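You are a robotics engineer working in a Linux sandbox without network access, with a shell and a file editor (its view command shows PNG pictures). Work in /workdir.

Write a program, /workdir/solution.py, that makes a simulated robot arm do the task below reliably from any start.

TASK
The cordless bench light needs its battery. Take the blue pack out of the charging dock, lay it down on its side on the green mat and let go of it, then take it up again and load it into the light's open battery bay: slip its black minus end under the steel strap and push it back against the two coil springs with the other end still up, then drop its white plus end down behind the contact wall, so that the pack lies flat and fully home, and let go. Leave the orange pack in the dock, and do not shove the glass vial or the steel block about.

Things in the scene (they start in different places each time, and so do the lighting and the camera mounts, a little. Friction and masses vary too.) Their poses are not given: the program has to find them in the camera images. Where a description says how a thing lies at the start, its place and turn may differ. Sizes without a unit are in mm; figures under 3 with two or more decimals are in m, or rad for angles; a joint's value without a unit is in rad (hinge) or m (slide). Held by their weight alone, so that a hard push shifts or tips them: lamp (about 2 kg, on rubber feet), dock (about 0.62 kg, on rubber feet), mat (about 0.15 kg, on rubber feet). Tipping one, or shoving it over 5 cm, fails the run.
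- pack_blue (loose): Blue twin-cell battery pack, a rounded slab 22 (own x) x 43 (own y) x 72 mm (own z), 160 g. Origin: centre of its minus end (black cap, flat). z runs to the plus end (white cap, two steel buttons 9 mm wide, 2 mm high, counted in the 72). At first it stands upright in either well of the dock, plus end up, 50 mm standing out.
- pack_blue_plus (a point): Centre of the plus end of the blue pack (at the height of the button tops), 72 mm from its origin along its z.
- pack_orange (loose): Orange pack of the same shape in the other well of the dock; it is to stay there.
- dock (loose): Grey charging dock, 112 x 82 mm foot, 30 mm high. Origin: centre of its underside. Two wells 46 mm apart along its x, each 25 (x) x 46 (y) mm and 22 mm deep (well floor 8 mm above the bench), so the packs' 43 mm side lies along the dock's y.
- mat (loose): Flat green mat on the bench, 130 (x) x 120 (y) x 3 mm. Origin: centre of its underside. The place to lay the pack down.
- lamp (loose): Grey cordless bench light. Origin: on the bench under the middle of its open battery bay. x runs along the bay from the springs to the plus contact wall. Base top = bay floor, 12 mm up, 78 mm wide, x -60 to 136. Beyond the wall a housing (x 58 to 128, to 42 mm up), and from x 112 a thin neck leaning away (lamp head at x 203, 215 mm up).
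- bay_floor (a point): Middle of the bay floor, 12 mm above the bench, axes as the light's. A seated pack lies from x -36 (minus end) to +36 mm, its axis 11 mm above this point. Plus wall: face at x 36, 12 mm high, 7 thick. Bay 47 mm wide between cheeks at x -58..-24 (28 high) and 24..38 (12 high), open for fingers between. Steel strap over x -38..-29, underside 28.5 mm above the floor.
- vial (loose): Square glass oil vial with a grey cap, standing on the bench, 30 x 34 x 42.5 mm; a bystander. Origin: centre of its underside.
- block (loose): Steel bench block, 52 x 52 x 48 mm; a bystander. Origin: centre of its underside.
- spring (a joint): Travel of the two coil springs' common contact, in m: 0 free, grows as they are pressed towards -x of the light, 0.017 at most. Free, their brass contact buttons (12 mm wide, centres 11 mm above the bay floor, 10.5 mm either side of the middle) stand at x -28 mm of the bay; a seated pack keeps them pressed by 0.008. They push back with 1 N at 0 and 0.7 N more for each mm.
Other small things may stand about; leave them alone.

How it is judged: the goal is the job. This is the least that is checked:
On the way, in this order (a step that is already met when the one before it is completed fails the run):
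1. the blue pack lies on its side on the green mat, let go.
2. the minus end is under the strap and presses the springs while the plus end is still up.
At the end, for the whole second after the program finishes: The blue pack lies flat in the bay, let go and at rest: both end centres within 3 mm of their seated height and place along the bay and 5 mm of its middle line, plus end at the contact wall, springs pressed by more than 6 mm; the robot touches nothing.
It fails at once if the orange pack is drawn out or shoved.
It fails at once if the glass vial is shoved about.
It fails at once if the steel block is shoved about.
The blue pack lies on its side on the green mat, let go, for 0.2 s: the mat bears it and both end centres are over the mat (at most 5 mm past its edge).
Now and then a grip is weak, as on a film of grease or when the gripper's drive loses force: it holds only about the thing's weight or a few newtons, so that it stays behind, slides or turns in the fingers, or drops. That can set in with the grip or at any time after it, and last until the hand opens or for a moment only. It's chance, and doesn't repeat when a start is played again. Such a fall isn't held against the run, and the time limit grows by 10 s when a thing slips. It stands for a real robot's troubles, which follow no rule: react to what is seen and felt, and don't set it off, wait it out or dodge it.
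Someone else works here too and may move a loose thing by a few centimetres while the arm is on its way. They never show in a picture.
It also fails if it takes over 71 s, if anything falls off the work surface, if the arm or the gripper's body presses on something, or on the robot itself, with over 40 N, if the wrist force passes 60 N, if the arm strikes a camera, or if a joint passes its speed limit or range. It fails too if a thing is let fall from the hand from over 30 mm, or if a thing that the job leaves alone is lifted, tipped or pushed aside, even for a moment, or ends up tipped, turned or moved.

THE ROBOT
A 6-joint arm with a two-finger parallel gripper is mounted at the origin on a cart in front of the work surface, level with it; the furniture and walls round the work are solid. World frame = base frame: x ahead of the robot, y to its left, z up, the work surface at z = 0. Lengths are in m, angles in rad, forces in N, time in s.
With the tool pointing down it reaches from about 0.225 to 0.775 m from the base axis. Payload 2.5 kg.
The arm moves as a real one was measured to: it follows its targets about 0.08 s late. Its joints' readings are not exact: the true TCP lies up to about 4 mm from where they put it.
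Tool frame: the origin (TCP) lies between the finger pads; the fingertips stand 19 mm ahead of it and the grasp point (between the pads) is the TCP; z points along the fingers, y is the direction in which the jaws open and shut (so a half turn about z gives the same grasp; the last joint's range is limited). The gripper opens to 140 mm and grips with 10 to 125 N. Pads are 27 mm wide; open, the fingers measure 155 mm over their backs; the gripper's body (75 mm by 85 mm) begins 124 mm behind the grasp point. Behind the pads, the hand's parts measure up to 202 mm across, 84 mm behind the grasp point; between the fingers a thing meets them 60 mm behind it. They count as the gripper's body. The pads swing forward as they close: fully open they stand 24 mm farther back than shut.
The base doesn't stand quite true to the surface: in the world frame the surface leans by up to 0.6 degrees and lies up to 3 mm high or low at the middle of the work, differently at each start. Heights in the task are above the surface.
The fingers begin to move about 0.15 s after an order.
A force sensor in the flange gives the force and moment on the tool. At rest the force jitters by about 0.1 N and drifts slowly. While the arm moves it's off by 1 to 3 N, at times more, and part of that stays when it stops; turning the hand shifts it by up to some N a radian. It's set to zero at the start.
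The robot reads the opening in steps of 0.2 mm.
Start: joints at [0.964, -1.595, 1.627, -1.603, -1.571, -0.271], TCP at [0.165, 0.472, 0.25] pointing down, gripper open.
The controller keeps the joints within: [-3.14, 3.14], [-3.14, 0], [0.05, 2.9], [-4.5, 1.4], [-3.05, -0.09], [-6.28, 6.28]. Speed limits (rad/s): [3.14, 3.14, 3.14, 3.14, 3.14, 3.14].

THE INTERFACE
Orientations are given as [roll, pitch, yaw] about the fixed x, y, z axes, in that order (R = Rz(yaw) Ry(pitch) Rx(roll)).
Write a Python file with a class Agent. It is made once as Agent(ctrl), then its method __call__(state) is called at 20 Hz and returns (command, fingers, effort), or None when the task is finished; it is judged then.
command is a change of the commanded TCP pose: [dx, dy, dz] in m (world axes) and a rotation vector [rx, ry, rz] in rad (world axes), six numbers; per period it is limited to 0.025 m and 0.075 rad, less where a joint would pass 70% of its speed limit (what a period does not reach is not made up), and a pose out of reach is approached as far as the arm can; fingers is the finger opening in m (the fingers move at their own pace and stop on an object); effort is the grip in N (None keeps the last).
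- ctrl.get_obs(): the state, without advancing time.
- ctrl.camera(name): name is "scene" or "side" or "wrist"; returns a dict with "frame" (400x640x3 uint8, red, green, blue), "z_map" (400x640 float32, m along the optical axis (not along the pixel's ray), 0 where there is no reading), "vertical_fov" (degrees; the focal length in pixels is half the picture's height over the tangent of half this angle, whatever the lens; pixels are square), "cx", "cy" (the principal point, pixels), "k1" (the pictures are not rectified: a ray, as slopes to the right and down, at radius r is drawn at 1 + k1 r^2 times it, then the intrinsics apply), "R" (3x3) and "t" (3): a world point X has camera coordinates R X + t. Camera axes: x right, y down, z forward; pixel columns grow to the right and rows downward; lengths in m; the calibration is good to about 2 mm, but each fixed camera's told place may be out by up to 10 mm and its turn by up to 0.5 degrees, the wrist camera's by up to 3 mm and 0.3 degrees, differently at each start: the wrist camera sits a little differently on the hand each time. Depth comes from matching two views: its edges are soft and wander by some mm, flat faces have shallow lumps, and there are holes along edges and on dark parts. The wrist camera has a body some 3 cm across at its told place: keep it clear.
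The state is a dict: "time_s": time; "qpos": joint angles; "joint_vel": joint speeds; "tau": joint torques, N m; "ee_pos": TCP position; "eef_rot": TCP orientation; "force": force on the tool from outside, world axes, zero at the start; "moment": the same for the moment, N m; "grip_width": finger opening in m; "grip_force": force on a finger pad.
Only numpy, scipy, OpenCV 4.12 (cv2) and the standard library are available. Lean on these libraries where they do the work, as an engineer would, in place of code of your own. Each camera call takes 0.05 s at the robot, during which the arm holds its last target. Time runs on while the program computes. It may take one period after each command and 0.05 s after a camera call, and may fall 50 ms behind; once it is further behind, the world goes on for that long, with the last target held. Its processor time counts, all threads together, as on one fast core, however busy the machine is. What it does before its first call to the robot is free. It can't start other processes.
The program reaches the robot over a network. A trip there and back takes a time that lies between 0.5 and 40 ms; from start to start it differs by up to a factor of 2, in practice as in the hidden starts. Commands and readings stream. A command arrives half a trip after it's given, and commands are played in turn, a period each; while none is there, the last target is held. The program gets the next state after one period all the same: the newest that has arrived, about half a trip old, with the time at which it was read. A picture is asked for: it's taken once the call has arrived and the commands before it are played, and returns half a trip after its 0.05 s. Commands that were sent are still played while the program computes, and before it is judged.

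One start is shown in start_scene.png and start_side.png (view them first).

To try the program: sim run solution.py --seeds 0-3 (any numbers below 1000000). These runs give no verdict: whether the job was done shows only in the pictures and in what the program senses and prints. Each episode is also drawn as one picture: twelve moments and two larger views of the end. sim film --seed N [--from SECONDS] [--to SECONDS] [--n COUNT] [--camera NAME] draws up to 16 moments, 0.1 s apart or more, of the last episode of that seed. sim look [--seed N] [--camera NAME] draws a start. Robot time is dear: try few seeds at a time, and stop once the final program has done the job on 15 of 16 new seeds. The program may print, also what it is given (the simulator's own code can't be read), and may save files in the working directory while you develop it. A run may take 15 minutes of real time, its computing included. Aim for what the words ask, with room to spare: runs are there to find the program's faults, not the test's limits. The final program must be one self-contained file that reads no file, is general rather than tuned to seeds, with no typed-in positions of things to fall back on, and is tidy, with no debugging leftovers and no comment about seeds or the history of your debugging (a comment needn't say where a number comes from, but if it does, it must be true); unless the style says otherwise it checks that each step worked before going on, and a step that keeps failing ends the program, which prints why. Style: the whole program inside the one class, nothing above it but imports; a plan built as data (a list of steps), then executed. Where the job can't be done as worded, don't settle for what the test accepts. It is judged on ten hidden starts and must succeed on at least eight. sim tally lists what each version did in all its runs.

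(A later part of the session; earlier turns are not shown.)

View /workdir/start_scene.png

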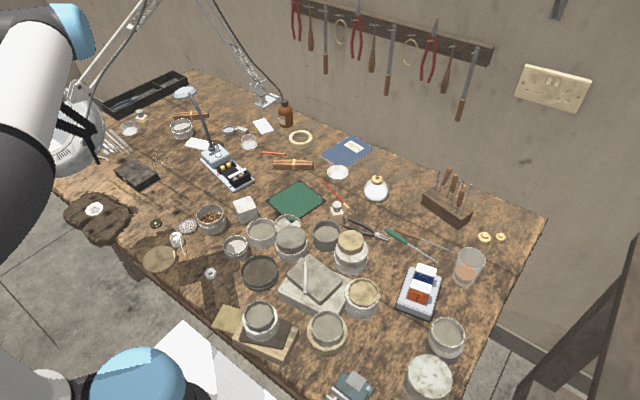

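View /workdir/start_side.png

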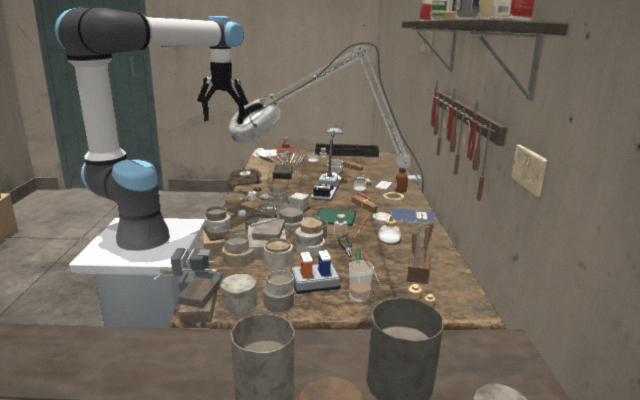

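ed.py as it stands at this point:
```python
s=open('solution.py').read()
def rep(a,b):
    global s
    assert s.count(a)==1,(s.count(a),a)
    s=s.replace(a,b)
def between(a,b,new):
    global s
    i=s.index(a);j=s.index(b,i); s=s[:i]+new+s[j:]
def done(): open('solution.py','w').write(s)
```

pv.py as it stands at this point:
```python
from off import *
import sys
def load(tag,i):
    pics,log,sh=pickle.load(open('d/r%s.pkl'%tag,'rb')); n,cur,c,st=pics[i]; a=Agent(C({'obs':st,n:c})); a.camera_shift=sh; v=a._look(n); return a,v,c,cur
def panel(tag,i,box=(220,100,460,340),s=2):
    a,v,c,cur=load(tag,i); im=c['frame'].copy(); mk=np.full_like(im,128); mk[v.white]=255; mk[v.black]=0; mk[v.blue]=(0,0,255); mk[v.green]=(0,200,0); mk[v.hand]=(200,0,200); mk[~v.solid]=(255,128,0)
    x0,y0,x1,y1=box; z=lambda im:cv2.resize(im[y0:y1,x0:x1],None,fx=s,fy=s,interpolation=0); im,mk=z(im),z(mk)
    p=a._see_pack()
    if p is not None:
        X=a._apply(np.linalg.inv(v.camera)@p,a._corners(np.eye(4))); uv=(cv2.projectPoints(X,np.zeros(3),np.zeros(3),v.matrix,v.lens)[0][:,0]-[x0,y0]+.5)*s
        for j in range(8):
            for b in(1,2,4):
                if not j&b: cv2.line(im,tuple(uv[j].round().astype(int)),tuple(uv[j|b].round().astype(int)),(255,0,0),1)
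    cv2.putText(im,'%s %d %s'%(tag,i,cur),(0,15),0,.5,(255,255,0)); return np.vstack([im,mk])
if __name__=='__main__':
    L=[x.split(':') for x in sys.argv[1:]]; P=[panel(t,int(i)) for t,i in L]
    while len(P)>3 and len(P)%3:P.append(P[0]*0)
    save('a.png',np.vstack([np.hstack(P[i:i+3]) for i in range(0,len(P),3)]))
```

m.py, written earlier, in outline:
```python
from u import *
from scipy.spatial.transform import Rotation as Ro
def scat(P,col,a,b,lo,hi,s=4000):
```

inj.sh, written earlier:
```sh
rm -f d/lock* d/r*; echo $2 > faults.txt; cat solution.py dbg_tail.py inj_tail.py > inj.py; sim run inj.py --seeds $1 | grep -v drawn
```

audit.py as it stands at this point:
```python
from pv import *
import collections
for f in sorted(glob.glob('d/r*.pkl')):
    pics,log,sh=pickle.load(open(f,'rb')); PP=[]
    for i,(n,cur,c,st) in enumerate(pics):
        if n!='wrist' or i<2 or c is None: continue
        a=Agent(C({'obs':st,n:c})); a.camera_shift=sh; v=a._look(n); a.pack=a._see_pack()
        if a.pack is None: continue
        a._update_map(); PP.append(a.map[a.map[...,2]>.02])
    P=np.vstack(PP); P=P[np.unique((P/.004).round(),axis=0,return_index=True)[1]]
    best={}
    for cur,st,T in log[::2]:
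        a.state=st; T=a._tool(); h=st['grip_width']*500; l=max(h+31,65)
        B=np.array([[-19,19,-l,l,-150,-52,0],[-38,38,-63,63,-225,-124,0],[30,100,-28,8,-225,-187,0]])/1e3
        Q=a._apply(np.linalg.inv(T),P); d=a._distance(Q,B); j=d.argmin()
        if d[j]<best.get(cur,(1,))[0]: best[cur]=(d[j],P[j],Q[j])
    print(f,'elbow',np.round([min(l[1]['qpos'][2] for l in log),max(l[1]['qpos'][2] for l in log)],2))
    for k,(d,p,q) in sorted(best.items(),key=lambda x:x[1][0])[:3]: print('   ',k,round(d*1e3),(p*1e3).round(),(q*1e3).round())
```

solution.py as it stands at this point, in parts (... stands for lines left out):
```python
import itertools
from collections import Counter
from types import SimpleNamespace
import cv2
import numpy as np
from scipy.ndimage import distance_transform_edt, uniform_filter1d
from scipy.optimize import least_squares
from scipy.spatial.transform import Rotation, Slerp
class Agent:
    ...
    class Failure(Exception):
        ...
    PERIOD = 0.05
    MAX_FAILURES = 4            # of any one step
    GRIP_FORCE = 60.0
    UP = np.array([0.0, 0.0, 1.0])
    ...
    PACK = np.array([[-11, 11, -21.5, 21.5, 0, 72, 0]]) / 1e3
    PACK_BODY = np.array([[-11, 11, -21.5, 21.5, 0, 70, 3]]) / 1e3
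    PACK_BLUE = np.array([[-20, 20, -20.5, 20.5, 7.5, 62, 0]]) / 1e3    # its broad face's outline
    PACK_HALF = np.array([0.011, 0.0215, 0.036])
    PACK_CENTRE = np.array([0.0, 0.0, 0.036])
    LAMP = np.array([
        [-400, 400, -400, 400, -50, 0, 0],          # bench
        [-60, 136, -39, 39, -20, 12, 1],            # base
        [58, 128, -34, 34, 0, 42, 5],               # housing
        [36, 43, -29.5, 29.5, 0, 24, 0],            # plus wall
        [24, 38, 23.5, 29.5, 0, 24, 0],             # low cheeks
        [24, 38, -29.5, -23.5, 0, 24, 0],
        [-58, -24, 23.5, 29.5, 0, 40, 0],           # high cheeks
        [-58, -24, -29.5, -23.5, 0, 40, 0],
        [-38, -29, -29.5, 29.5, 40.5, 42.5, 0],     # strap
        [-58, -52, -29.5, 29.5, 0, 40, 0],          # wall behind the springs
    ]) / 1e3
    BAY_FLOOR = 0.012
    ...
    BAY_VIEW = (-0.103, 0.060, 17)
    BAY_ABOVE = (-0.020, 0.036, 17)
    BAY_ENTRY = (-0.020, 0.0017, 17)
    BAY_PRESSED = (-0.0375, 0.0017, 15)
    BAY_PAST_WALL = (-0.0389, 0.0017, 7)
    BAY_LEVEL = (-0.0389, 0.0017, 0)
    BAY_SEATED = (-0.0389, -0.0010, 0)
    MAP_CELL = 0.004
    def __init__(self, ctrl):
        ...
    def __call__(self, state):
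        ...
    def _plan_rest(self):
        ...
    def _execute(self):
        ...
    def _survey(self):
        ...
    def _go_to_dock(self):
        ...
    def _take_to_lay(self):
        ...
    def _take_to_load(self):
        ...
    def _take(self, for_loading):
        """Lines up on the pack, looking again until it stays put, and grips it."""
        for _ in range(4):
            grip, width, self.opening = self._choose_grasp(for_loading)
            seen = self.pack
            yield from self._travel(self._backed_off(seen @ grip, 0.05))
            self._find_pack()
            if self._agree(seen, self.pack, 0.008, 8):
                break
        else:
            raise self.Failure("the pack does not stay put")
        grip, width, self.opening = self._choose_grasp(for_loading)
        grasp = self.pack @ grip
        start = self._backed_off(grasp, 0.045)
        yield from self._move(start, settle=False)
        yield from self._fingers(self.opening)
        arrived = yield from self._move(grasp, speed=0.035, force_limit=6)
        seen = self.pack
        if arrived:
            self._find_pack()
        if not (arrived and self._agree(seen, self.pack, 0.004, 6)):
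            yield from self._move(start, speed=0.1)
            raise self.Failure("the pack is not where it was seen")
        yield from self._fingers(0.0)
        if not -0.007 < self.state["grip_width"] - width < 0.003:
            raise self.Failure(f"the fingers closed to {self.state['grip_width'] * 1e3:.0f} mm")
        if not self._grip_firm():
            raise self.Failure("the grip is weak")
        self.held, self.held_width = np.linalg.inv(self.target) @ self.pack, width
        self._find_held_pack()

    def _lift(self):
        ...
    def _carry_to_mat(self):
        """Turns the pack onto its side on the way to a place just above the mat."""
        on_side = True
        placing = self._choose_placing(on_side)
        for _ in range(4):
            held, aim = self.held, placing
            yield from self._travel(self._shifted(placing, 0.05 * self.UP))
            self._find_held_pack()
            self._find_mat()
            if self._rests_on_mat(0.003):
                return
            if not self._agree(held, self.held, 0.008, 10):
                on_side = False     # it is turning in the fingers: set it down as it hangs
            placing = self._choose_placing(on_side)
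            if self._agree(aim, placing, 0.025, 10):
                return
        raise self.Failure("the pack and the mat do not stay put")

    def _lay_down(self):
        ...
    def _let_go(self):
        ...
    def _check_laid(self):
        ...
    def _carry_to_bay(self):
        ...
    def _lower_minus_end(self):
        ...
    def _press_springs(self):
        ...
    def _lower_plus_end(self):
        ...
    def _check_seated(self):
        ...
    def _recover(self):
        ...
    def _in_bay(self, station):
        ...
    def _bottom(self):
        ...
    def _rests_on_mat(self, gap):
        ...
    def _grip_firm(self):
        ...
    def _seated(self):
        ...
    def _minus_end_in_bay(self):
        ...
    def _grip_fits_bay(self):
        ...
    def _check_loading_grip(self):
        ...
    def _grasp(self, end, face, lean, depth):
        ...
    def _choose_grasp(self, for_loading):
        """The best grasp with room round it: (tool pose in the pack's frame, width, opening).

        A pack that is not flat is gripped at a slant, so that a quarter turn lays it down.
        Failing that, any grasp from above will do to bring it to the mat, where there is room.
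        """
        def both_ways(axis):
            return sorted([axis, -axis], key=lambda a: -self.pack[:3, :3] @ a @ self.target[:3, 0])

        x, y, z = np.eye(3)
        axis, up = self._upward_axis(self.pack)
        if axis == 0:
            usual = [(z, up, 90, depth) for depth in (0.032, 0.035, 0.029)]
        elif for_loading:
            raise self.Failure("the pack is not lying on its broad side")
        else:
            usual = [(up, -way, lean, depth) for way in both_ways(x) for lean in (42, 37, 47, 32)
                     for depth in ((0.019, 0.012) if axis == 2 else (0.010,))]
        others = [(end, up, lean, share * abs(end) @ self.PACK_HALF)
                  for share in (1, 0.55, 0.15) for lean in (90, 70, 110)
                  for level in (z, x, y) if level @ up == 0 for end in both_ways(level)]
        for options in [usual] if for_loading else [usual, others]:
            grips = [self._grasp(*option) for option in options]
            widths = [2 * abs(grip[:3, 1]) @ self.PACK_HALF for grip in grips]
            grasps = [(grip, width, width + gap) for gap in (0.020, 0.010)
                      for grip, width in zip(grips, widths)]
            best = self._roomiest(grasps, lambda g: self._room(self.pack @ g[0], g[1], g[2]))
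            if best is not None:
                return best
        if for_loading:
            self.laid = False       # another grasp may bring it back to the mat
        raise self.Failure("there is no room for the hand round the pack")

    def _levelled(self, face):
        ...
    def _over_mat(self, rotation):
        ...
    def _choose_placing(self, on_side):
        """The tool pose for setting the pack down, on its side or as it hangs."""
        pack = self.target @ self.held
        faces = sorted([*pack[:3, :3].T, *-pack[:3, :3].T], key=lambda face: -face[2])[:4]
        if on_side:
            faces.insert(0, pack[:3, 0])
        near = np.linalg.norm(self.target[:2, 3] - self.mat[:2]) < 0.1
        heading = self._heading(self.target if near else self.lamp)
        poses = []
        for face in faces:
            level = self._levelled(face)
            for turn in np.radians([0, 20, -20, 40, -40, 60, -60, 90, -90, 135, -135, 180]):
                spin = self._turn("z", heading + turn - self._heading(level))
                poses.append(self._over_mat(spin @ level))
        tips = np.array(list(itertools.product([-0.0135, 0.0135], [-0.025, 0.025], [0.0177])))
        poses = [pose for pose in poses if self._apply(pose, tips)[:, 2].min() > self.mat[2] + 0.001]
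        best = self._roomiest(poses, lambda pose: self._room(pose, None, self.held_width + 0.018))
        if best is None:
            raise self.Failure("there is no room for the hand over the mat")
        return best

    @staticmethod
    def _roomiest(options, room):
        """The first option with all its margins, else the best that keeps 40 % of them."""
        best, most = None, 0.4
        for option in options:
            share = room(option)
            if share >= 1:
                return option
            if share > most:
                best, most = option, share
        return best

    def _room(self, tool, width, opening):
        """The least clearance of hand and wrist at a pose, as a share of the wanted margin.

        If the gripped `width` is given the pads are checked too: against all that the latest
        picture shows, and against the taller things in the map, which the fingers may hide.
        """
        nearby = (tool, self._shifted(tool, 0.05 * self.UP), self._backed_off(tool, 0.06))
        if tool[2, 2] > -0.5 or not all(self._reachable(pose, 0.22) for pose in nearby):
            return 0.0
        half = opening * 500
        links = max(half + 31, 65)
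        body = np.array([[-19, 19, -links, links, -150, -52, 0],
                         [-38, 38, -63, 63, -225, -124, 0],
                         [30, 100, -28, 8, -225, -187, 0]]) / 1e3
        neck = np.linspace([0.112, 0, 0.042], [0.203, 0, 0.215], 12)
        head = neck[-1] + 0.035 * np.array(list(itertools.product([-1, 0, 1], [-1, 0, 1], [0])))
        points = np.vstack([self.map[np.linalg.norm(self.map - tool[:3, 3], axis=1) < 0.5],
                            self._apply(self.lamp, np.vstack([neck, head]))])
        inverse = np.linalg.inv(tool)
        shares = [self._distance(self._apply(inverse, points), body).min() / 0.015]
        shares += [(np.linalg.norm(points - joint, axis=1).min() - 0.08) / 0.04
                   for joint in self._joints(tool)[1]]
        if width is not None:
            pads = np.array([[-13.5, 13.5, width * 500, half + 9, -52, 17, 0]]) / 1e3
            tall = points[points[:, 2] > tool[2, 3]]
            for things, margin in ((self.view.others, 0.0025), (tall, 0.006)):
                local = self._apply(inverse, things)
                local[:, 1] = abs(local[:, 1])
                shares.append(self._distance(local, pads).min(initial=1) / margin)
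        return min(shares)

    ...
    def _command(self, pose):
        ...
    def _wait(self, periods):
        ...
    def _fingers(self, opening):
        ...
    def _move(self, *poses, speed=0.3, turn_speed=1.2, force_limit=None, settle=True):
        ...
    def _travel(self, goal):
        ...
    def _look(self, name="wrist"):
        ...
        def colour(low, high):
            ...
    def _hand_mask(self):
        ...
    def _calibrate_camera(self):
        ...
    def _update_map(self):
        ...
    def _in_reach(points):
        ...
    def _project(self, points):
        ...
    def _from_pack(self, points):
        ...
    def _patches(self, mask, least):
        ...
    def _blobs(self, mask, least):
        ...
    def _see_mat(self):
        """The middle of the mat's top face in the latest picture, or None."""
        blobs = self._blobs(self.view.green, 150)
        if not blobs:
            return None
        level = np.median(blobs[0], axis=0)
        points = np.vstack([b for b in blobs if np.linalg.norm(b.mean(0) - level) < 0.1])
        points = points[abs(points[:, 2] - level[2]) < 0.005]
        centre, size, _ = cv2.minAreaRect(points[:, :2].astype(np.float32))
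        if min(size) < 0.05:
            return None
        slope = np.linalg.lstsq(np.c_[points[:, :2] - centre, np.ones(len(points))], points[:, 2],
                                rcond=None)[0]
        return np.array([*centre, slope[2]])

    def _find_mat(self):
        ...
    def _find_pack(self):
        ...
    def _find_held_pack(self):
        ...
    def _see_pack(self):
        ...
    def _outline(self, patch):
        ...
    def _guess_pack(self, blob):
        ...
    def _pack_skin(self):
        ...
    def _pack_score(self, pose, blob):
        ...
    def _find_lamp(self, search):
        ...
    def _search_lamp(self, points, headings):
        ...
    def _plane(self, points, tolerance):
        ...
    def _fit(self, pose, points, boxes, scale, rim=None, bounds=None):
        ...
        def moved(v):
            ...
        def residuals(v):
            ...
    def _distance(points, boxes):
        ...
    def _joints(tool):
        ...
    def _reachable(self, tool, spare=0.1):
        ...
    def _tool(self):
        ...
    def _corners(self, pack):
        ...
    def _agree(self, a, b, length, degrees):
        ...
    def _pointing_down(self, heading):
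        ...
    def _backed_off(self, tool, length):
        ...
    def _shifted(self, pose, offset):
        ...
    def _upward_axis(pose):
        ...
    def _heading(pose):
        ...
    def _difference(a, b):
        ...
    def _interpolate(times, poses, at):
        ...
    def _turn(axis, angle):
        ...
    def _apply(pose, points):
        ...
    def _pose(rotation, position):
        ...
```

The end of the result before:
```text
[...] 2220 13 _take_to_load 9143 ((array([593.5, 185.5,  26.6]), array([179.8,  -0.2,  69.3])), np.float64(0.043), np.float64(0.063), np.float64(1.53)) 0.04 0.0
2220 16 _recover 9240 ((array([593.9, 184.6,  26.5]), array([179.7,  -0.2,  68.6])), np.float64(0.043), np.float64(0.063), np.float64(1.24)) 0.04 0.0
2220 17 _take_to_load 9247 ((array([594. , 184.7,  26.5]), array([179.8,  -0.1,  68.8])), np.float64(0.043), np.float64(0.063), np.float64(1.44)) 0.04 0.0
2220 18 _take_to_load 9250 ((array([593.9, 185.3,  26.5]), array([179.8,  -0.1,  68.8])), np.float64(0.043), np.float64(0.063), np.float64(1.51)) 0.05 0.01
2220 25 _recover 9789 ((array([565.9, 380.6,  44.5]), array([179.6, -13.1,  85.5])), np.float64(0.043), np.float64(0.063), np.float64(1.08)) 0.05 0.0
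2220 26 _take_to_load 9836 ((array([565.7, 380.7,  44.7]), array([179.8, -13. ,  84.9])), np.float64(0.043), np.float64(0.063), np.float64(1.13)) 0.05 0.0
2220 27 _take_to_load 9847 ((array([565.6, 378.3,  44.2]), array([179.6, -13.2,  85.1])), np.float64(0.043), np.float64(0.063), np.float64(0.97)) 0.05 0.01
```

```bash
cd /workdir; python3 - <<'E'
from ed import *
rep("(tall, 0.006)","(tall, 0.01)")
rep("        for options in [usual] if for_loading else [usual, others]:","        for options, least in [(usual, 0.4)] if for_loading else [(usual, 0.8), (usual + others, 0.4)]:")
rep("self._room(self.pack @ g[0], g[1], g[2]))","self._room(self.pack @ g[0], *g[1:]), least)")
rep("self._room(pose, None, self.held_width + 0.018))","self._room(pose, None, self.held_width + 0.018), 0.4)")
rep('''    def _roomiest(options, room):
        """The first option with all its margins, else the best that keeps 40 % of them."""
        best, most = None, 0.4''','''    def _roomiest(options, room, least):
        """The first option with all its margins, else the best that keeps a `least` share."""
        best, most = None, least''')
done()
E
sed -i 's/a._update_map(); PP.append(a.map\[a.map\[...,2\]>.02\])/a._update_map(); PP.append(a.map[a.map[:,2]>.02])/; s/B=np.array(\[\[-19/B=np.array(([[-13.5,13.5,h,h+7.5,-52,15,0],[-13.5,13.5,-h-7.5,-h,-52,15,0]] if T[1,3]<0 else [])+[[-19/' audit.py
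sh inj.sh 14,16,19,20 "_lift,0.9,0.04295 _carry_to_mat,0.35,drop _carry_to_mat,0.9,drop _carry_to_mat,1.5,drop"; python3 audit.py; grep -B1 -A1 -m1 "guarded.*0.035" d/r*.txt | cut -c1-170
```

```text
seed 14: ran (62.08 s, 0.68 s of it while the program computed)
  peaks (forces smoothed over 0.04 s; joint_speed as a share of its limit): {'wrist_N': 4.05, 'joint_speed': 0.45}
  printed:
    tag 2411
    fault ['_carry_to_mat', '0.35', 'drop']
    10.9 s: 'carry it to the mat' failed: the pack has left the fingers
    22.9 s: 'recover the pack' failed: the pack is nowhere in sight
    34.9 s: 'recover the pack' failed: the pack is nowhere in sight
    48.7 s: 'recover the pack' failed: the pack is nowhere in sight
    60.7 s: 'recover the pack' failed: the pack is nowhere in sight
    Giving up: 'recover the pack' failed 4 times.
seed 16: ran (20.88 s, 1.27 s of it while the program computed)
  peaks (forces smoothed over 0.04 s; joint_speed as a share of its limit): {'wrist_N': 5.91, 'joint_speed': 0.54}; upsets: ['lamp was moved 20 mm at 12.4 s']
  printed:
    tag 2415
    fault ['_lift', '0.9', '0.04295']
    13.5 s: 'carry it to the mat' failed: the pack has left the fingers
    16.0 s: 'take the pack' failed: there is no room for the hand round the pack
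    17.1 s: 'take the pack' failed: there is no room for the hand round the pack
    18.2 s: 'take the pack' failed: there is no room for the hand round the pack
    19.4 s: 'take the pack' failed: there is no room for the hand round the pack
    Giving up: 'take the pack' failed 4 times.
seed 19: ran (41.03 s, 1.71 s of it while the program computed)
  peaks (forces smoothed over 0.04 s; joint_speed as a share of its limit): {'wrist_N': 12.89, 'joint_speed': 0.45}
  printed:
    tag 2416
    fault ['_carry_to_mat', '1.5', 'drop']
    12.0 s: 'carry it to the mat' failed: the pack has left the fingers
    39.6 s: the pack is seated in the light.
seed 20: ran (54.75 s, 2.61 s of it while the program computed)
  peaks (forces smoothed over 0.04 s; joint_speed as a share of its limit): {'wrist_N': 9.61, 'joint_speed': 0.51}; upsets: ['mat was moved 26 mm at 2.5 s']
  printed:
    tag 2414
    fault ['_carry_to_mat', '0.9', 'drop']
    12.1 s: 'carry it to the mat' failed: the pack has left the fingers
    26.0 s: 'check it lies on the mat' failed: the pack is not lying on its broad side
    53.3 s: the pack is seated in the light.
4 run
d/r2411.pkl elbow [1.15 2.66]
    _take_to_lay 9 [ 472. -237.   31.] [-21.  22.  20.]
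    _lift 9 [ 472. -237.   31.] [-21.  22.  20.]
    _carry_to_mat 36 [ 530. -218.   74.] [ 20. -14.  50.]
d/r2414.pkl elbow [0.72 1.92]
    _lift 0 [523. -28.  76.] [-13. -41.  14.]
    _take_to_lay 2 [520. -27.  74.] [-15. -48.  14.]
    _carry_to_mat 11 [528. -35.  87.] [-17. -28.  24.]
d/r2415.pkl elbow [0.44 1.96]
    _take_to_lay 8 [ 612. -269.   92.] [-22. -32. -45.]
    _lift 9 [ 612. -269.   92.] [-23. -32. -44.]
    _carry_to_mat 32 [ 593. -282.   83.] [-41. -45.   4.]
d/r2416.pkl elbow [1.1  2.67]
    _take_to_lay 6 [ 473. -213.   31.] [-17.  25.  19.]
    _lift 6 [ 473. -213.   31.] [-17.  25.  19.]
    _take_to_load 34 [489. 247.  48.] [-10. -83. -24.]
d/r2411.txt-6.37       room 1.82 [ 480.7 -217.2   59.3] [-179.2  -41.8  -17.9]
d/r2411.txt:8.12    guarded {'speed': 0.035, 'force_limit': 6} True dF [-0.2 -0.2  0.2] left [ 0.  -0.   0.1]
d/r2411.txt-8.20    pic 4 pack [ 495.9 -221.3    6.9] [ 4.000e-01 -1.000e-01  1.618e+02] sc 0.81
--
d/r2414.txt-6.79       room 2.08 [ 558.9 -197.3   65.1] [-178.2  -41.2 -156.5]
d/r2414.txt:8.59    guarded {'speed': 0.035, 'force_limit': 6} True dF [ 0.2  0.1 -0.5] left [0. 0. 0.]
d/r2414.txt-8.68    pic 4 pack [ 544.4 -204.2   11.7] [-0.8  0.3 24.4] sc 0.83
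--
d/r2415.txt-6.70       room 1.07 [ 566.2 -235.6   73.2] [-178.7  -41.8  177.6]
d/r2415.txt:8.61    guarded {'speed': 0.035, 'force_limit': 6} True dF [-1.4  0.2  0.2] left [ 0.  0. -0.]
d/r2415.txt-8.68    pic 4 pack [ 550.4 -236.4   13.2] [-0.1  0.1 -1.2] sc 0.86
--
d/r2416.txt-6.16       room 1.42 [ 476.6 -189.    56.3] [-179.5  -42.1   -9.2]
d/r2416.txt:7.96    guarded {'speed': 0.035, 'force_limit': 6} True dF [ 0.1  0.1 -1.1] left [ 0. -0.  0.]
d/r2416.txt-8.05    pic 4 pack [ 492.3 -191.2    4. ] [1.000e-01 1.000e-01 1.703e+02] sc 0.89
```

```bash
cd /workdir; for t in 2415 2414; do sed -n '/_recover/,$p' d/r$t.txt | cut -c1-150 | head -14; done; grep room d/r2415.txt | head -12; sim film --seed 14 --from 10 --to 13 --n 8 --camera side; python3 -c "
from pv import *
A=pickle.load(open('d/r2411.pkl','rb'))[0];B=pickle.load(open('d/r2415.pkl','rb'))[0];C_=pickle.load(open('d/r2414.pkl','rb'))[0]
I=[A[8],A[9],A[12],B[2],B[9],C_[8]]
save('a.png',np.vstack([np.hstack([p[2]['frame'] for p in I[i:i+2]]) for i in (0,2,4)]))
"
```

View /workdir/a.png

```text
13.49 _recover
14.43    pic 8 pack False
15.96    pic 9 pack [521.6 220.6  16. ] [-161.8  -87.3 -162.2] sc 0.72
15.96 _take_to_lay
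15.96 _recover
17.10    pic 10 pack [521.7 220.5  16.3] [-160.2  -87.  -164.1] sc 0.72
17.10 _take_to_lay
17.10 _recover
18.24    pic 11 pack [521.8 220.6  16.2] [-149.8  -86.7 -174.1] sc 0.70
18.24 _take_to_lay
18.24 _recover
19.38    pic 12 pack [521.7 220.5  16. ] [-160.8  -87.4 -163.5] sc 0.70
19.38 _take_to_lay
12.08 _recover
13.17    pic 7 pack [589.8 -30.9  20.7] [ 54.9 -37.  -85.4] sc 0.62
13.17 _take_to_lay
13.17       room 0.47 [566.6 -27.3  54.3] [-152.6    0.6   71.9]
13.17       room 0.41 [566.6 -26.9  54. ] [-152.5    5.    74.2]
13.17       room 0.43 [566.6 -27.5  54.5] [-152.6   -3.9   69.6]
13.17       room 0.47 [566.6 -27.3  54.3] [-152.6    0.6   71.9]
13.17       room 0.41 [566.6 -26.9  54. ] [-152.5    5.    74.2]
13.17       room 0.43 [566.6 -27.5  54.5] [-152.6   -3.9   69.6]
15.10    pic 8 pack [589.7 -30.2  20.6] [ 53.3 -38.4 -83.2] sc 0.85
15.10       room 0.40 [566.9 -25.4  53.9] [-151.5   11.2   78. ]
15.10       room 0.52 [567.  -26.2  54.6] [-152.1    2.3   73.3]
15.10       room 0.53 [567.  -25.8  54.3] [-151.9    6.8   75.6]
15.10       room 0.51 [567.1 -26.4  54.7] [-152.1   -2.1   70.9]
4.30       room 0.47 [ 565.5 -236.7   71.4] [-179.6  -41.7  179.1]
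4.30       room 0.47 [ 565.1 -236.7   64.4] [-179.6  -36.7  179.1]
4.30       room 0.56 [ 565.  -236.7   71.3] [-179.6  -36.7  179.1]
4.30       room 0.51 [ 564.5 -236.7   64.3] [-179.6  -31.7  179.2]
4.30       room 0.74 [ 564.4 -236.7   71.3] [-179.6  -31.7  179.2]
4.30       room 0.61 [ 565.5 -236.7   64.4] [-179.6  -41.7  179.1]
4.30       room 0.97 [ 565.5 -236.7   71.4] [-179.6  -41.7  179.1]
4.30       room 0.91 [ 565.1 -236.7   64.4] [-179.6  -36.7  179.1]
4.30       room 1.02 [ 565.  -236.7   71.3] [-179.6  -36.7  179.1]
6.70       room 0.55 [ 566.3 -235.8   66.2] [-178.7  -41.8  177.6]
6.70       room 0.58 [ 566.2 -235.6   73.2] [-178.7  -41.8  177.6]
6.70       room 0.55 [ 565.8 -235.7   66.2] [-178.8  -36.8  177.7]
picture: /workdir/pics/part_3_14.png
```

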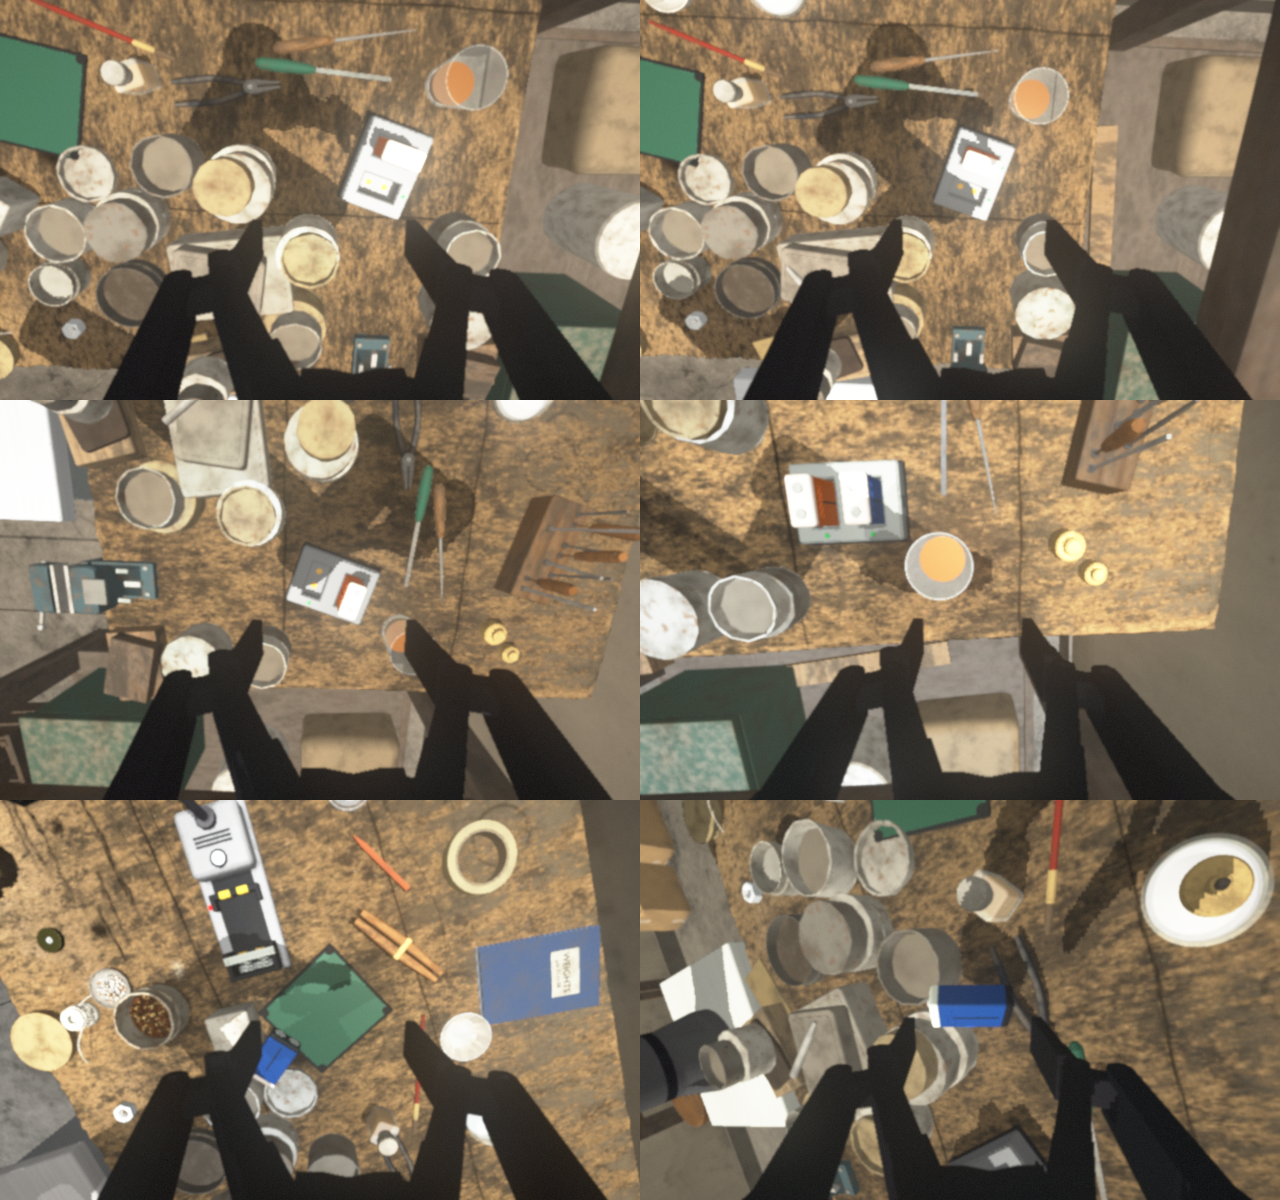

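View /workdir/pics/part_3_14.png

```bash
cd /workdir; cat > o8.py <<'E'
from pv import *
pics,log,sh=pickle.load(open('d/r2415.pkl','rb')); d={'obs':pics[0][3],'wrist':pics[0][2],'scene':pics[1][2]}; a=Agent(C(d)); list(a._survey())
for i,(n,cur,c,st) in enumerate(pics[:10]):
    if i<2: continue
    d['wrist']=c; d['obs']=st
    try: a._find_pack()
    except a.Failure: pass
a.target=a._tool(); R=a._room; L=[]
def room(t,w,o):
    r=R(t,w,o); L.append((round(r,2),show(t),w,o)); return r
a._room=room
try: print(a._choose_grasp(False))
except Exception as e: print(e)
for l in sorted(L,key=lambda l:-l[0])[:8]: print(l)
from m import scat,turbo
P=a.map[np.linalg.norm(a.map[:,:2]-a.pack[:2,3],axis=1)<.1]; P=np.vstack([P,a.view.others]); P=a._apply(np.linalg.inv(a.pack),P)
save('a.png',scat(P,turbo(P[:,0]*np.sign(a.pack[2,0]),-.015,.04),1,2,(-.08,-.06),(.08,.12),5000))
E
python3 o8.py
```

View /workdir/a.png

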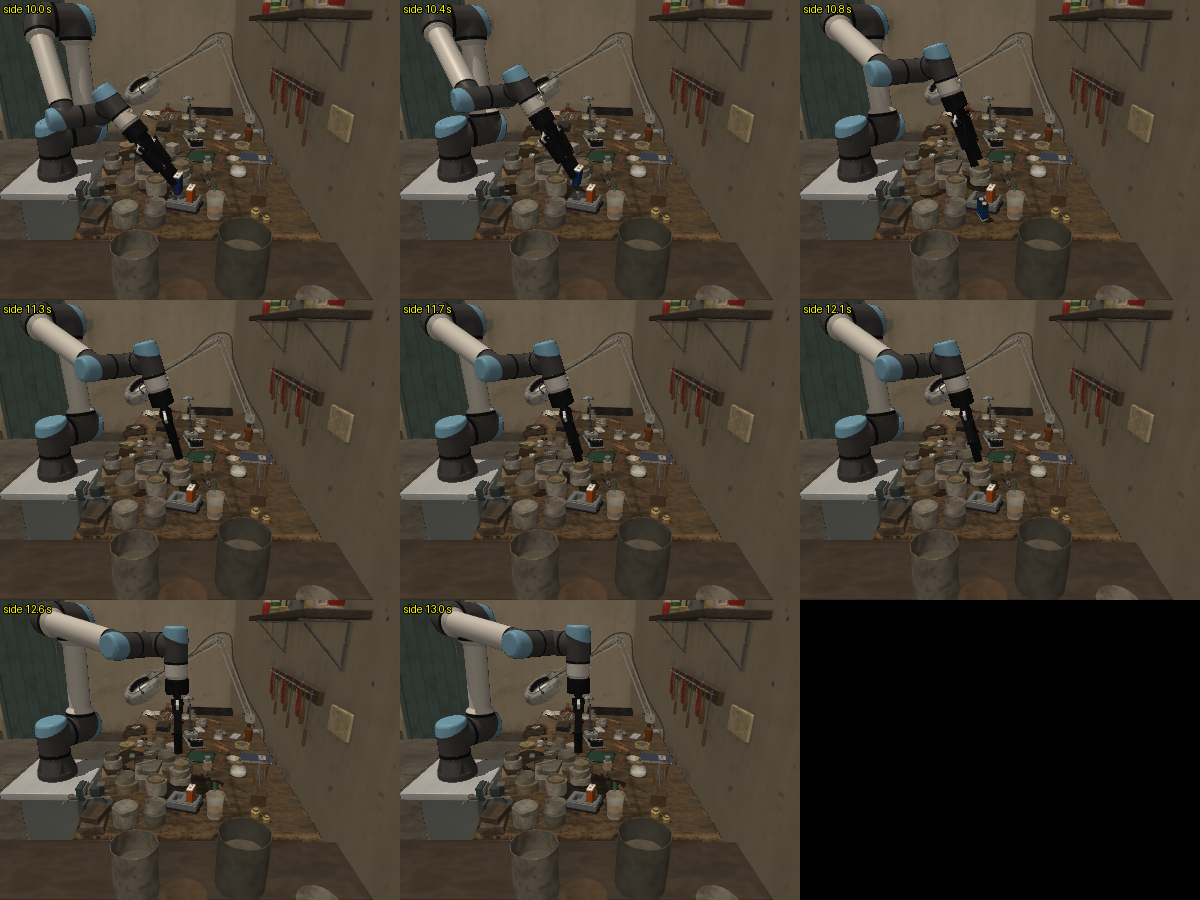

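```text
there is no room for the hand round the pack
(np.float64(-0.18), (array([478.7, 189.8,  29. ]), array([-179.1,  -17.5, -144.3])), np.float64(0.043), np.float64(0.063))
(np.float64(-0.18), (array([478.7, 189.8,  29. ]), array([-179.1,  -17.5, -144.3])), np.float64(0.043), np.float64(0.053))
(np.float64(-0.25), (array([516.6, 217.2,  31. ]), array([179.1,  17.5,  35.7])), np.float64(0.04299999999999999), np.float64(0.05299999999999999))
(np.float64(-0.26), (array([481.3, 214.1,  25.9]), array([177.5,   0.8, 125.9])), np.float64(0.072), np.float64(0.092))
(np.float64(-0.26), (array([481.3, 214.1,  25.9]), array([177.5,   0.8, 125.9])), np.float64(0.072), np.float64(0.08199999999999999))
(np.float64(-0.3), (array([491.8, 199.3,  29.7]), array([179.1,  17.5,  35.7])), np.float64(0.04299999999999999), np.float64(0.05299999999999999))
(np.float64(-0.3), (array([491.8, 199.3,  29.7]), array([-179.1,  -17.5, -144.3])), np.float64(0.043), np.float64(0.053))
(np.float64(-0.36), (array([478.7, 189.8,  29. ]), array([-179.1,   22.5, -143.7])), np.float64(0.04299999999999999), np.float64(0.05299999999999999))
```

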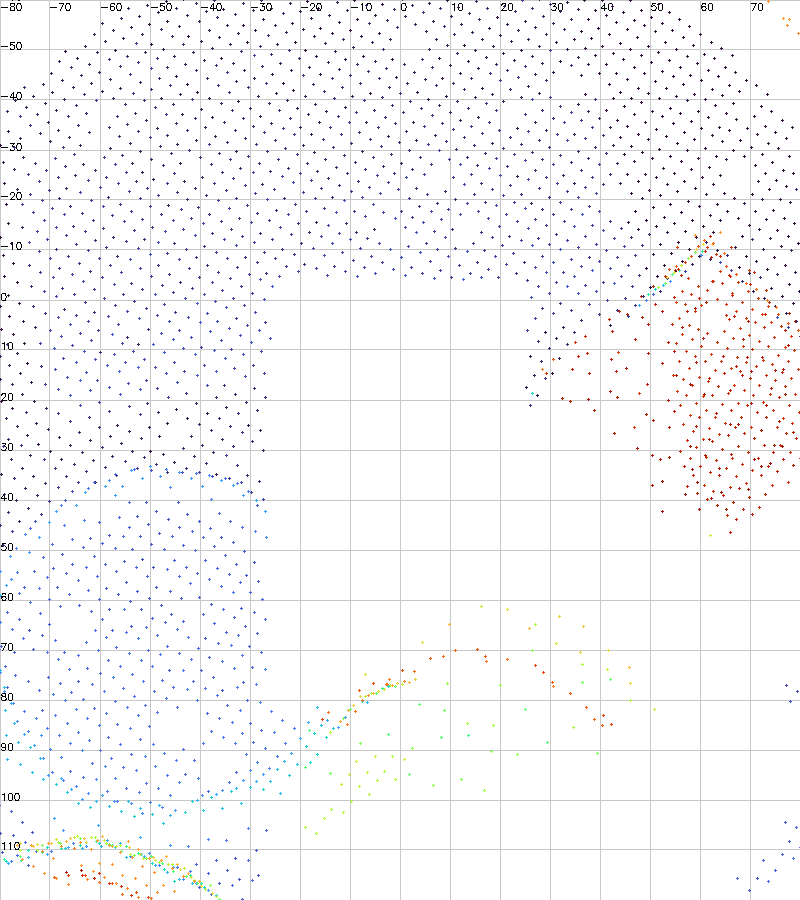

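```bash
cd /workdir; python3 - <<'E'
from ed import *
between("        for _ in range(4):\n            grip, width, self.opening","        grasp = self.pack @ grip",'''        choice = self._choose_grasp(for_loading)
        if choice is None:      # a look from close above may clear up the map
            centre = self._apply(self.pack, self.PACK_CENTRE)
            down = self._pointing_down(self._heading(self.target) + np.pi / 2)
            yield from self._travel(self._pose(down, centre + 0.14 * self.UP - 0.03 * down[:, 0]))
            self._find_pack()
            choice = self._choose_grasp(for_loading)
        for _ in range(4):
            if choice is None:
                break
            seen, (grip, _, self.opening) = self.pack, choice
            standoff = self._backed_off(seen @ grip, 0.05)
            yield from self._travel(standoff)
            self._find_pack()
            choice = self._choose_grasp(for_loading)
            if choice and self._agree(standoff, self._backed_off(self.pack @ choice[0], 0.05), 0.025, 15):
                break
        else:
            raise self.Failure("the pack does not stay put")
        if choice is None:
            if for_loading:
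                self.laid = False       # another grasp may bring it back to the mat
            raise self.Failure("there is no room for the hand round the pack")
        grip, width, self.opening = choice
''')
rep('''        if for_loading:
            self.laid = False       # another grasp may bring it back to the mat
        raise self.Failure("there is no room for the hand round the pack")

    def _levelled''','''        return None

    def _levelled''')
rep('''"""The best grasp with room round it: (tool pose in the pack's frame, width, opening).''','''"""The best grasp that has room: (tool pose in the pack's frame, width, opening) or None.''')
rep("        yield from self._move(start, settle=False)\n","        yield from self._travel(start)\n")
done()
E
sed -n 1,420p solution.py; awk 'length>100{print FILENAME": "FNR": "length}' solution.py
```

```text
import itertools
from collections import Counter
from types import SimpleNamespace

import cv2
import numpy as np
from scipy.ndimage import distance_transform_edt, uniform_filter1d
from scipy.optimize import least_squares
from scipy.spatial.transform import Rotation, Slerp


class Agent:
    """Takes the blue pack from its dock, lays it on the mat and loads it into the light.

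    The plan is a list of steps. Each step is a generator of robot commands that checks
    its own result and raises Failure if it is wrong; the hand is then freed, the pack is
    looked for, and the rest of the plan is built anew from how the pack lies.
    Poses are 4x4 matrices. Lengths are in m, but the box tables are written in mm.
    """

    class Failure(Exception):
        """A step did not have the result it should."""

    PERIOD = 0.05
    MAX_FAILURES = 4            # of any one step
    GRIP_FORCE = 60.0
    UP = np.array([0.0, 0.0, 1.0])

    # Boxes are rows of x0, x1, y0, y1, z0, z1, edge radius.
    PACK = np.array([[-11, 11, -21.5, 21.5, 0, 72, 0]]) / 1e3
    PACK_BODY = np.array([[-11, 11, -21.5, 21.5, 0, 70, 3]]) / 1e3
    PACK_BLUE = np.array([[-20, 20, -20.5, 20.5, 7.5, 62, 0]]) / 1e3    # its broad face's outline
    PACK_HALF = np.array([0.011, 0.0215, 0.036])
    PACK_CENTRE = np.array([0.0, 0.0, 0.036])
    LAMP = np.array([
        [-400, 400, -400, 400, -50, 0, 0],          # bench
        [-60, 136, -39, 39, -20, 12, 1],            # base
        [58, 128, -34, 34, 0, 42, 5],               # housing
        [36, 43, -29.5, 29.5, 0, 24, 0],            # plus wall
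        [24, 38, 23.5, 29.5, 0, 24, 0],             # low cheeks
        [24, 38, -29.5, -23.5, 0, 24, 0],
        [-58, -24, 23.5, 29.5, 0, 40, 0],           # high cheeks
        [-58, -24, -29.5, -23.5, 0, 40, 0],
        [-38, -29, -29.5, 29.5, 40.5, 42.5, 0],     # strap
        [-58, -52, -29.5, 29.5, 0, 40, 0],          # wall behind the springs
    ]) / 1e3
    BAY_FLOOR = 0.012

    # The pack's way into the bay: x of the centre of its minus end, the height of that end's
    # lower edge above the bay floor, and the tilt in degrees. Under the springs' load the arm
    # gives by about 1 mm. The light may slide a little too, so x never goes back.
    BAY_VIEW = (-0.103, 0.060, 17)
    BAY_ABOVE = (-0.020, 0.036, 17)
    BAY_ENTRY = (-0.020, 0.0017, 17)
    BAY_PRESSED = (-0.0375, 0.0017, 15)
    BAY_PAST_WALL = (-0.0389, 0.0017, 7)
    BAY_LEVEL = (-0.0389, 0.0017, 0)
    BAY_SEATED = (-0.0389, -0.0010, 0)

    MAP_CELL = 0.004

    def __init__(self, ctrl):
        self.ctrl = ctrl
        self.rng = np.random.default_rng(0)
        self.rays = {}
        self.map = np.zeros((0, 3))     # what stands on the bench: the top point of each cell
        self.skin = self._pack_skin()
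        self.camera_shift = np.zeros(3)
        self.view = None            # the latest picture
        self.pack = self.lamp = None                # poses
        self.dock = self.mat = self.spot = None     # points; the spot is where to lay the pack
        self.held = None            # the pack's pose in the tool frame while it is gripped
        self.held_width = 0.0
        self.supported = True       # the pack may be let go of where it is
        self.laid = False           # the pack has been laid on the mat
        self.opening = 0.14
        self.state = ctrl.get_obs()
        self.target = self._tool()
        self.plan = [("survey the bench", self._survey),
                     ("go to the dock", self._go_to_dock),
                     ("plan the rest", self._plan_rest)]
        self.commands = self._execute()

    def __call__(self, state):
        self.state = state
        return next(self.commands, None)

    # ------------------------------------------------------------------ plan

    def _plan_rest(self):
        """Builds the steps that are left, from where the pack is."""
        lay = [
            ("take the pack", self._take_to_lay),
            ("lift the pack", self._lift),
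            ("carry it to the mat", self._carry_to_mat),
            ("lay it down", self._lay_down),
            ("let go on the mat", self._let_go),
            ("check it lies on the mat", self._check_laid),
        ]
        load = [
            ("take the pack again", self._take_to_load),
            ("lift the pack again", self._lift),
            ("carry it to the bay", self._carry_to_bay),
            ("lower the minus end", self._lower_minus_end),
            ("press the springs", self._press_springs),
            ("lower the plus end", self._lower_plus_end),
            ("let go in the bay", self._let_go),
            ("check it is seated", self._check_seated),
        ]
        if self.held is not None:
            self.plan = lay[2:] + load
        elif not self.laid or self._upward_axis(self.pack)[0] != 0:
            self.plan = lay + load
        elif self._seated():
            self.plan = load[-1:]
        elif self._minus_end_in_bay():
            self.plan = load[:1] + load[4:]
        else:
            self.plan = load
        yield from ()

    def _execute(self):
        failures = Counter()
        while self.plan:
            name, step = self.plan.pop(0)
            try:
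                yield from step()
            except self.Failure as why:
                failures[name] += 1
                print(f"{self.state['time_s']:.1f} s: '{name}' failed: {why}")
                if failures[name] >= self.MAX_FAILURES:
                    print(f"Giving up: '{name}' failed {failures[name]} times.")
                    return
                if step == self._survey:
                    self.plan.insert(0, (name, step))
                else:
                    self.plan = [("recover the pack", self._recover),
                                 ("plan the rest", self._plan_rest)]
        print(f"{self.state['time_s']:.1f} s: the pack is seated in the light.")

    # ----------------------------------------------------------------- steps

    def _survey(self):
        """Calibrates the wrist camera and finds everything roughly in the scene picture."""
        yield from self._wait(1)
        self._calibrate_camera()
        view = self._look("scene")
        self._update_map()
        self.lamp = self._search_lamp(view.points[view.solid], np.radians(np.arange(0, 360, 10)))
        self.mat = self.spot = self._see_mat()
        blobs = [(b.mean(0), o.mean(0)) for b in self._blobs(view.blue, 15)
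                 for o in self._blobs(view.orange, 15)]
        pairs = [(b, o) for b, o in blobs
                 if 0.025 < np.linalg.norm(b - o) < 0.07 and min(b[2], o[2]) > 0.03]
        if self.mat is None or not pairs:
            raise self.Failure("the mat and the two packs are not all in sight")
        blue, orange = min(pairs, key=lambda p: abs(np.linalg.norm(p[0] - p[1]) - 0.046))
        away = blue - orange
        self.pack = self._pose(self._turn("z", np.arctan2(away[1], away[0])), [*blue[:2], 0.008])
        self.dock = (blue + orange) / 2
        self.map = self.map[self._from_pack(self.map) > 0.015]

    def _go_to_dock(self):
        """Looks at the pack, and at the side away from the orange one, where the hand will lean."""
        away, along = self.pack[:3, 0], self.pack[:3, 1]
        along = along * np.sign(along @ self.target[:3, 0])
        self.opening = 0.07
        yield from self._travel(self._pose(self._pointing_down(np.arctan2(along[1], along[0])),
                                           self.pack[:3, 3] + 0.1 * (away - along) + 0.15 * self.UP))
        self._find_pack()

    def _take_to_lay(self):
        yield from self._take(for_loading=False)

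    def _take_to_load(self):
        yield from self._take(for_loading=True)

    def _take(self, for_loading):
        """Lines up on the pack, looking again until it stays put, and grips it."""
        choice = self._choose_grasp(for_loading)
        if choice is None:      # a look from close above may clear up the map
            centre = self._apply(self.pack, self.PACK_CENTRE)
            down = self._pointing_down(self._heading(self.target) + np.pi / 2)
            yield from self._travel(self._pose(down, centre + 0.14 * self.UP - 0.03 * down[:, 0]))
            self._find_pack()
            choice = self._choose_grasp(for_loading)
        for _ in range(4):
            if choice is None:
                break
            seen, (grip, _, self.opening) = self.pack, choice
            standoff = self._backed_off(seen @ grip, 0.05)
            yield from self._travel(standoff)
            self._find_pack()
            choice = self._choose_grasp(for_loading)
            if choice and self._agree(standoff, self._backed_off(self.pack @ choice[0], 0.05), 0.025, 15):
                break
        else:
            raise self.Failure("the pack does not stay put")
        if choice is None:
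            if for_loading:
                self.laid = False       # another grasp may bring it back to the mat
            raise self.Failure("there is no room for the hand round the pack")
        grip, width, self.opening = choice
        grasp = self.pack @ grip
        start = self._backed_off(grasp, 0.045)
        yield from self._travel(start)
        yield from self._fingers(self.opening)
        arrived = yield from self._move(grasp, speed=0.035, force_limit=6)
        seen = self.pack
        if arrived:
            self._find_pack()
        if not (arrived and self._agree(seen, self.pack, 0.004, 6)):
            yield from self._move(start, speed=0.1)
            raise self.Failure("the pack is not where it was seen")
        yield from self._fingers(0.0)
        if not -0.007 < self.state["grip_width"] - width < 0.003:
            raise self.Failure(f"the fingers closed to {self.state['grip_width'] * 1e3:.0f} mm")
        if not self._grip_firm():
            raise self.Failure("the grip is weak")
        self.held, self.held_width = np.linalg.inv(self.target) @ self.pack, width
        self._find_held_pack()

    def _lift(self):
        """Draws the pack straight up and checks that it came along."""
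        held, ground = self.held, self._bottom()
        if not (yield from self._move(self._shifted(self.target, 0.014 * self.UP),
                                      speed=0.06, force_limit=15)):
            raise self.Failure("the pack is stuck")
        self._find_held_pack()
        if not (self._agree(held, self.held, 0.004, 6) and self._grip_firm()):
            yield from self._move(self._shifted(self.target, min(ground - self._bottom(), 0) * self.UP),
                                  speed=0.015, force_limit=4)
            raise self.Failure("the pack slipped in the fingers")
        self.supported = False
        yield from self._move(self._shifted(self.target, 0.026 * self.UP), speed=0.12,
                              settle=False)

    def _carry_to_mat(self):
        """Turns the pack onto its side on the way to a place just above the mat."""
        on_side = True
        placing = self._choose_placing(on_side)
        for _ in range(4):
            held, aim = self.held, placing
            yield from self._travel(self._shifted(placing, 0.05 * self.UP))
            self._find_held_pack()
            self._find_mat()
            if self._rests_on_mat(0.003):
                return
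            if not self._agree(held, self.held, 0.008, 10):
                on_side = False     # it is turning in the fingers: set it down as it hangs
            placing = self._choose_placing(on_side)
            if self._agree(aim, placing, 0.025, 10):
                return
        raise self.Failure("the pack and the mat do not stay put")

    def _lay_down(self):
        """Lowers the pack in stages, levelling it each time, until the mat is felt."""
        stages = [(0.015, 0.07, 6), (0.002, 0.03, 5), (-0.003, 0.006, 2.5)]
        felt = False
        while not self._rests_on_mat(0.003 if felt else 0.0005):
            if not stages:
                raise self.Failure("the pack did not come to rest on the mat")
            gap, speed, limit = stages.pop(0)
            pack = self.target @ self.held
            level = self._levelled(pack[:3, :3] @ self._upward_axis(pack)[1])
            felt = not (yield from self._move(self._shifted(self._over_mat(level), gap * self.UP),
                                              speed=speed, turn_speed=0.4, force_limit=limit))
            self._find_held_pack()
        self.supported = True

    def _let_go(self):
        self.held = None
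        yield from self._fingers(min(self.held_width + 0.018, 0.14))
        yield from self._move(self._backed_off(self.target, 0.06), speed=0.12)

    def _check_laid(self):
        yield from self._wait(2)
        self._find_pack()
        self._find_mat()
        ends = self._apply(self.pack, np.outer([0, 2], self.PACK_CENTRE)) - self.mat
        if abs(self.pack[2, 0]) < 0.98 or abs(ends[:, 2] - self.PACK_HALF[0]).max() > 0.004:
            raise self.Failure("the pack is not lying on its broad side")
        if np.linalg.norm(ends[:, :2], axis=1).max() > 0.06:
            raise self.Failure("the pack is not well inside the mat")
        self.laid = True

    def _carry_to_bay(self):
        """Measures the light from behind the bay, then again from right above it."""
        for _ in range(3):
            yield from self._travel(self._in_bay(self.BAY_VIEW))
            self._check_loading_grip()
            self._find_lamp(search=True)
            seen = self.lamp
            yield from self._move(self._in_bay(self.BAY_ABOVE), speed=0.15)
            self._check_loading_grip()
            self._find_lamp(search=True)
            if self._agree(seen, self.lamp, 0.003, 2):
                return
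        raise self.Failure("the light does not stay put")

    def _lower_minus_end(self):
        above = self._in_bay(self.BAY_ABOVE)
        entry = self._in_bay(self.BAY_ENTRY)
        if not (yield from self._move(above, entry, speed=0.035, force_limit=6)):
            yield from self._move(above, speed=0.05)
            raise self.Failure("the pack met something on the way down")
        self.supported = True

    def _press_springs(self):
        """Pushes the minus end under the strap; after a small slip it pushes the rest."""
        self._check_loading_grip()
        self._find_lamp(search=False)
        rest = self.state["force"]
        compressed = (np.linalg.inv(self.lamp) @ self.pack)[0, 3] < -0.029
        for _ in range(2):
            held = self.held
            arrived = yield from self._move(self._in_bay(self.BAY_PRESSED), speed=0.018,
                                            force_limit=15)
            push = (self.state["force"] - rest) @ self.lamp[:3, 0]
            self._find_held_pack()
            if arrived and self._agree(held, self.held, 0.0012, 2) and (push > 3 or compressed):
                return
            if not (arrived and self._grip_fits_bay()):
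                break
        yield from self._move(self._shifted(self.target, 0.012 * self.lamp[:3, 0]), speed=0.03,
                              force_limit=20)
        raise self.Failure(f"the pack slipped or caught; the springs pushed with {push:.1f} N")

    def _lower_plus_end(self):
        if not (yield from self._move(self._in_bay(self.BAY_PAST_WALL),
                                      self._in_bay(self.BAY_LEVEL),
                                      speed=0.02, turn_speed=0.3, force_limit=10)):
            raise self.Failure("the plus end caught on the wall")
        yield from self._move(self._in_bay(self.BAY_SEATED), speed=0.005, force_limit=4)

    def _check_seated(self):
        yield from self._wait(2)
        self._find_pack()
        self._find_lamp(search=False)
        if not self._seated():
            raise self.Failure("the pack is not flat and fully home")

    def _recover(self):
        """Keeps a pack that hangs in the hand; otherwise opens the hand and looks for it."""
        yield from self._wait(4)
        if self.held is not None and not self.supported:
            self._find_held_pack()
            return
        self.held, self.supported = None, True
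        yield from self._fingers(max(self.held_width, 0.043) + 0.018)
        last = self._apply(self.pack, self.PACK_CENTRE)
        tool = self.target[:3, 3]
        retreat = self._backed_off(self.target, 0.06)
        if tool[2] < last[2] + 0.06 and self._reachable(retreat):
            yield from self._move(retreat, speed=0.12, force_limit=20)
        self.opening = 0.1
        heading = self._heading(self.target)
        places = sorted([self.mat, self.dock, self.lamp[:3, 3]],
                        key=lambda place: np.linalg.norm(place - tool))
        lookouts = [self.target, self._pose(self._pointing_down(heading), [*tool[:2], 0.2])]
        lookouts += [self._pose(self._pointing_down(heading + turn), [*place[:2], 0.24])
                     for turn in (0, np.pi / 2) for place in places]
        for lookout in lookouts:
            yield from self._travel(lookout)
            self._look()
            pack = self._see_pack()
            if pack is not None:
                self.pack = pack
                self._update_map()
                if np.linalg.norm(pack[:3, 3] - self.lamp[:3, 3]) < 0.06:
                    self._find_lamp(search=False)
                return
        raise self.Failure("the pack is nowhere in sight")

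    # ------------------------------------------------- choosing where to go

    def _in_bay(self, station):
        """The tool pose that puts the held pack at a station on its way into the bay."""
        x, height, tilt = station
        cos, sin = np.cos(np.radians(tilt)), np.sin(np.radians(tilt))
        axes = np.array([[-sin, 0, cos], [0, -1, 0], [cos, 0, sin]]).T
        origin = [x, 0, self.BAY_FLOOR + height + self.PACK_HALF[0] * cos]
        return self.lamp @ self._pose(axes, origin) @ np.linalg.inv(self.held)

    def _bottom(self):
        return self._corners(self.pack)[:, 2].min()

    def _rests_on_mat(self, gap):
        return self._bottom() < self.mat[2] + gap and abs(self.pack[2, :3]).max() > 0.96

    def _grip_firm(self):
        return self.state["grip_force"] > 0.75 * self.GRIP_FORCE

    def _seated(self):
        ends = self._apply(np.linalg.inv(self.lamp) @ self.pack, np.outer([0, 2], self.PACK_CENTRE))
        return (abs(ends - [[-0.036, 0, 0.023], [0.036, 0, 0.023]]) < [0.002, 0.004, 0.002]).all()

    def _minus_end_in_bay(self):
        pack = np.linalg.inv(self.lamp) @ self.pack
        x, y, z = pack[:3, 3]
        return -0.045 < x < -0.02 and abs(y) < 0.006 and z < 0.028 and pack[0, 2] > 0.9

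    def _grip_fits_bay(self):
        """The fingers must fit between the cheeks and stay off the bay floor."""
        tool = np.linalg.inv(self.held)
        return 0.009 < tool[0, 3] < 0.018 and 0.034 < tool[2, 3] < 0.046 and tool[2, 0] > 0.99

    def _check_loading_grip(self):
        self._find_held_pack()
        if not self._grip_fits_bay():
            raise self.Failure("the pack has shifted in the fingers")

    def _grasp(self, end, face, lean, depth):
        """Tool pose in the pack's frame, leaning by `lean` degrees from `end` towards `face`.

        The grasp point is `depth` from that end, and the fingertips stay clear of the
        ground when the pack rests with `face` up.
        """
        cos, sin = np.cos(np.radians(lean)), np.sin(np.radians(lean))
        z, x = -(cos * end + sin * face), sin * end - cos * face
solution.py: 169: 101
solution.py: 195: 106
solution.py: 231: 104
solution.py: 447: 103
solution.py: 481: 101
solution.py: 482: 103
solution.py: 711: 103
solution.py: 775: 106
solution.py: 795: 101
solution.py: 797: 101
solution.py: 810: 101
solution.py: 814: 101
solution.py: 840: 101
solution.py: 880: 101
solution.py: 888: 105
solution.py: 911: 106
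solution.py: 969: 101
solution.py: 976: 101
solution.py: 977: 104
solution.py: 979: 101
```

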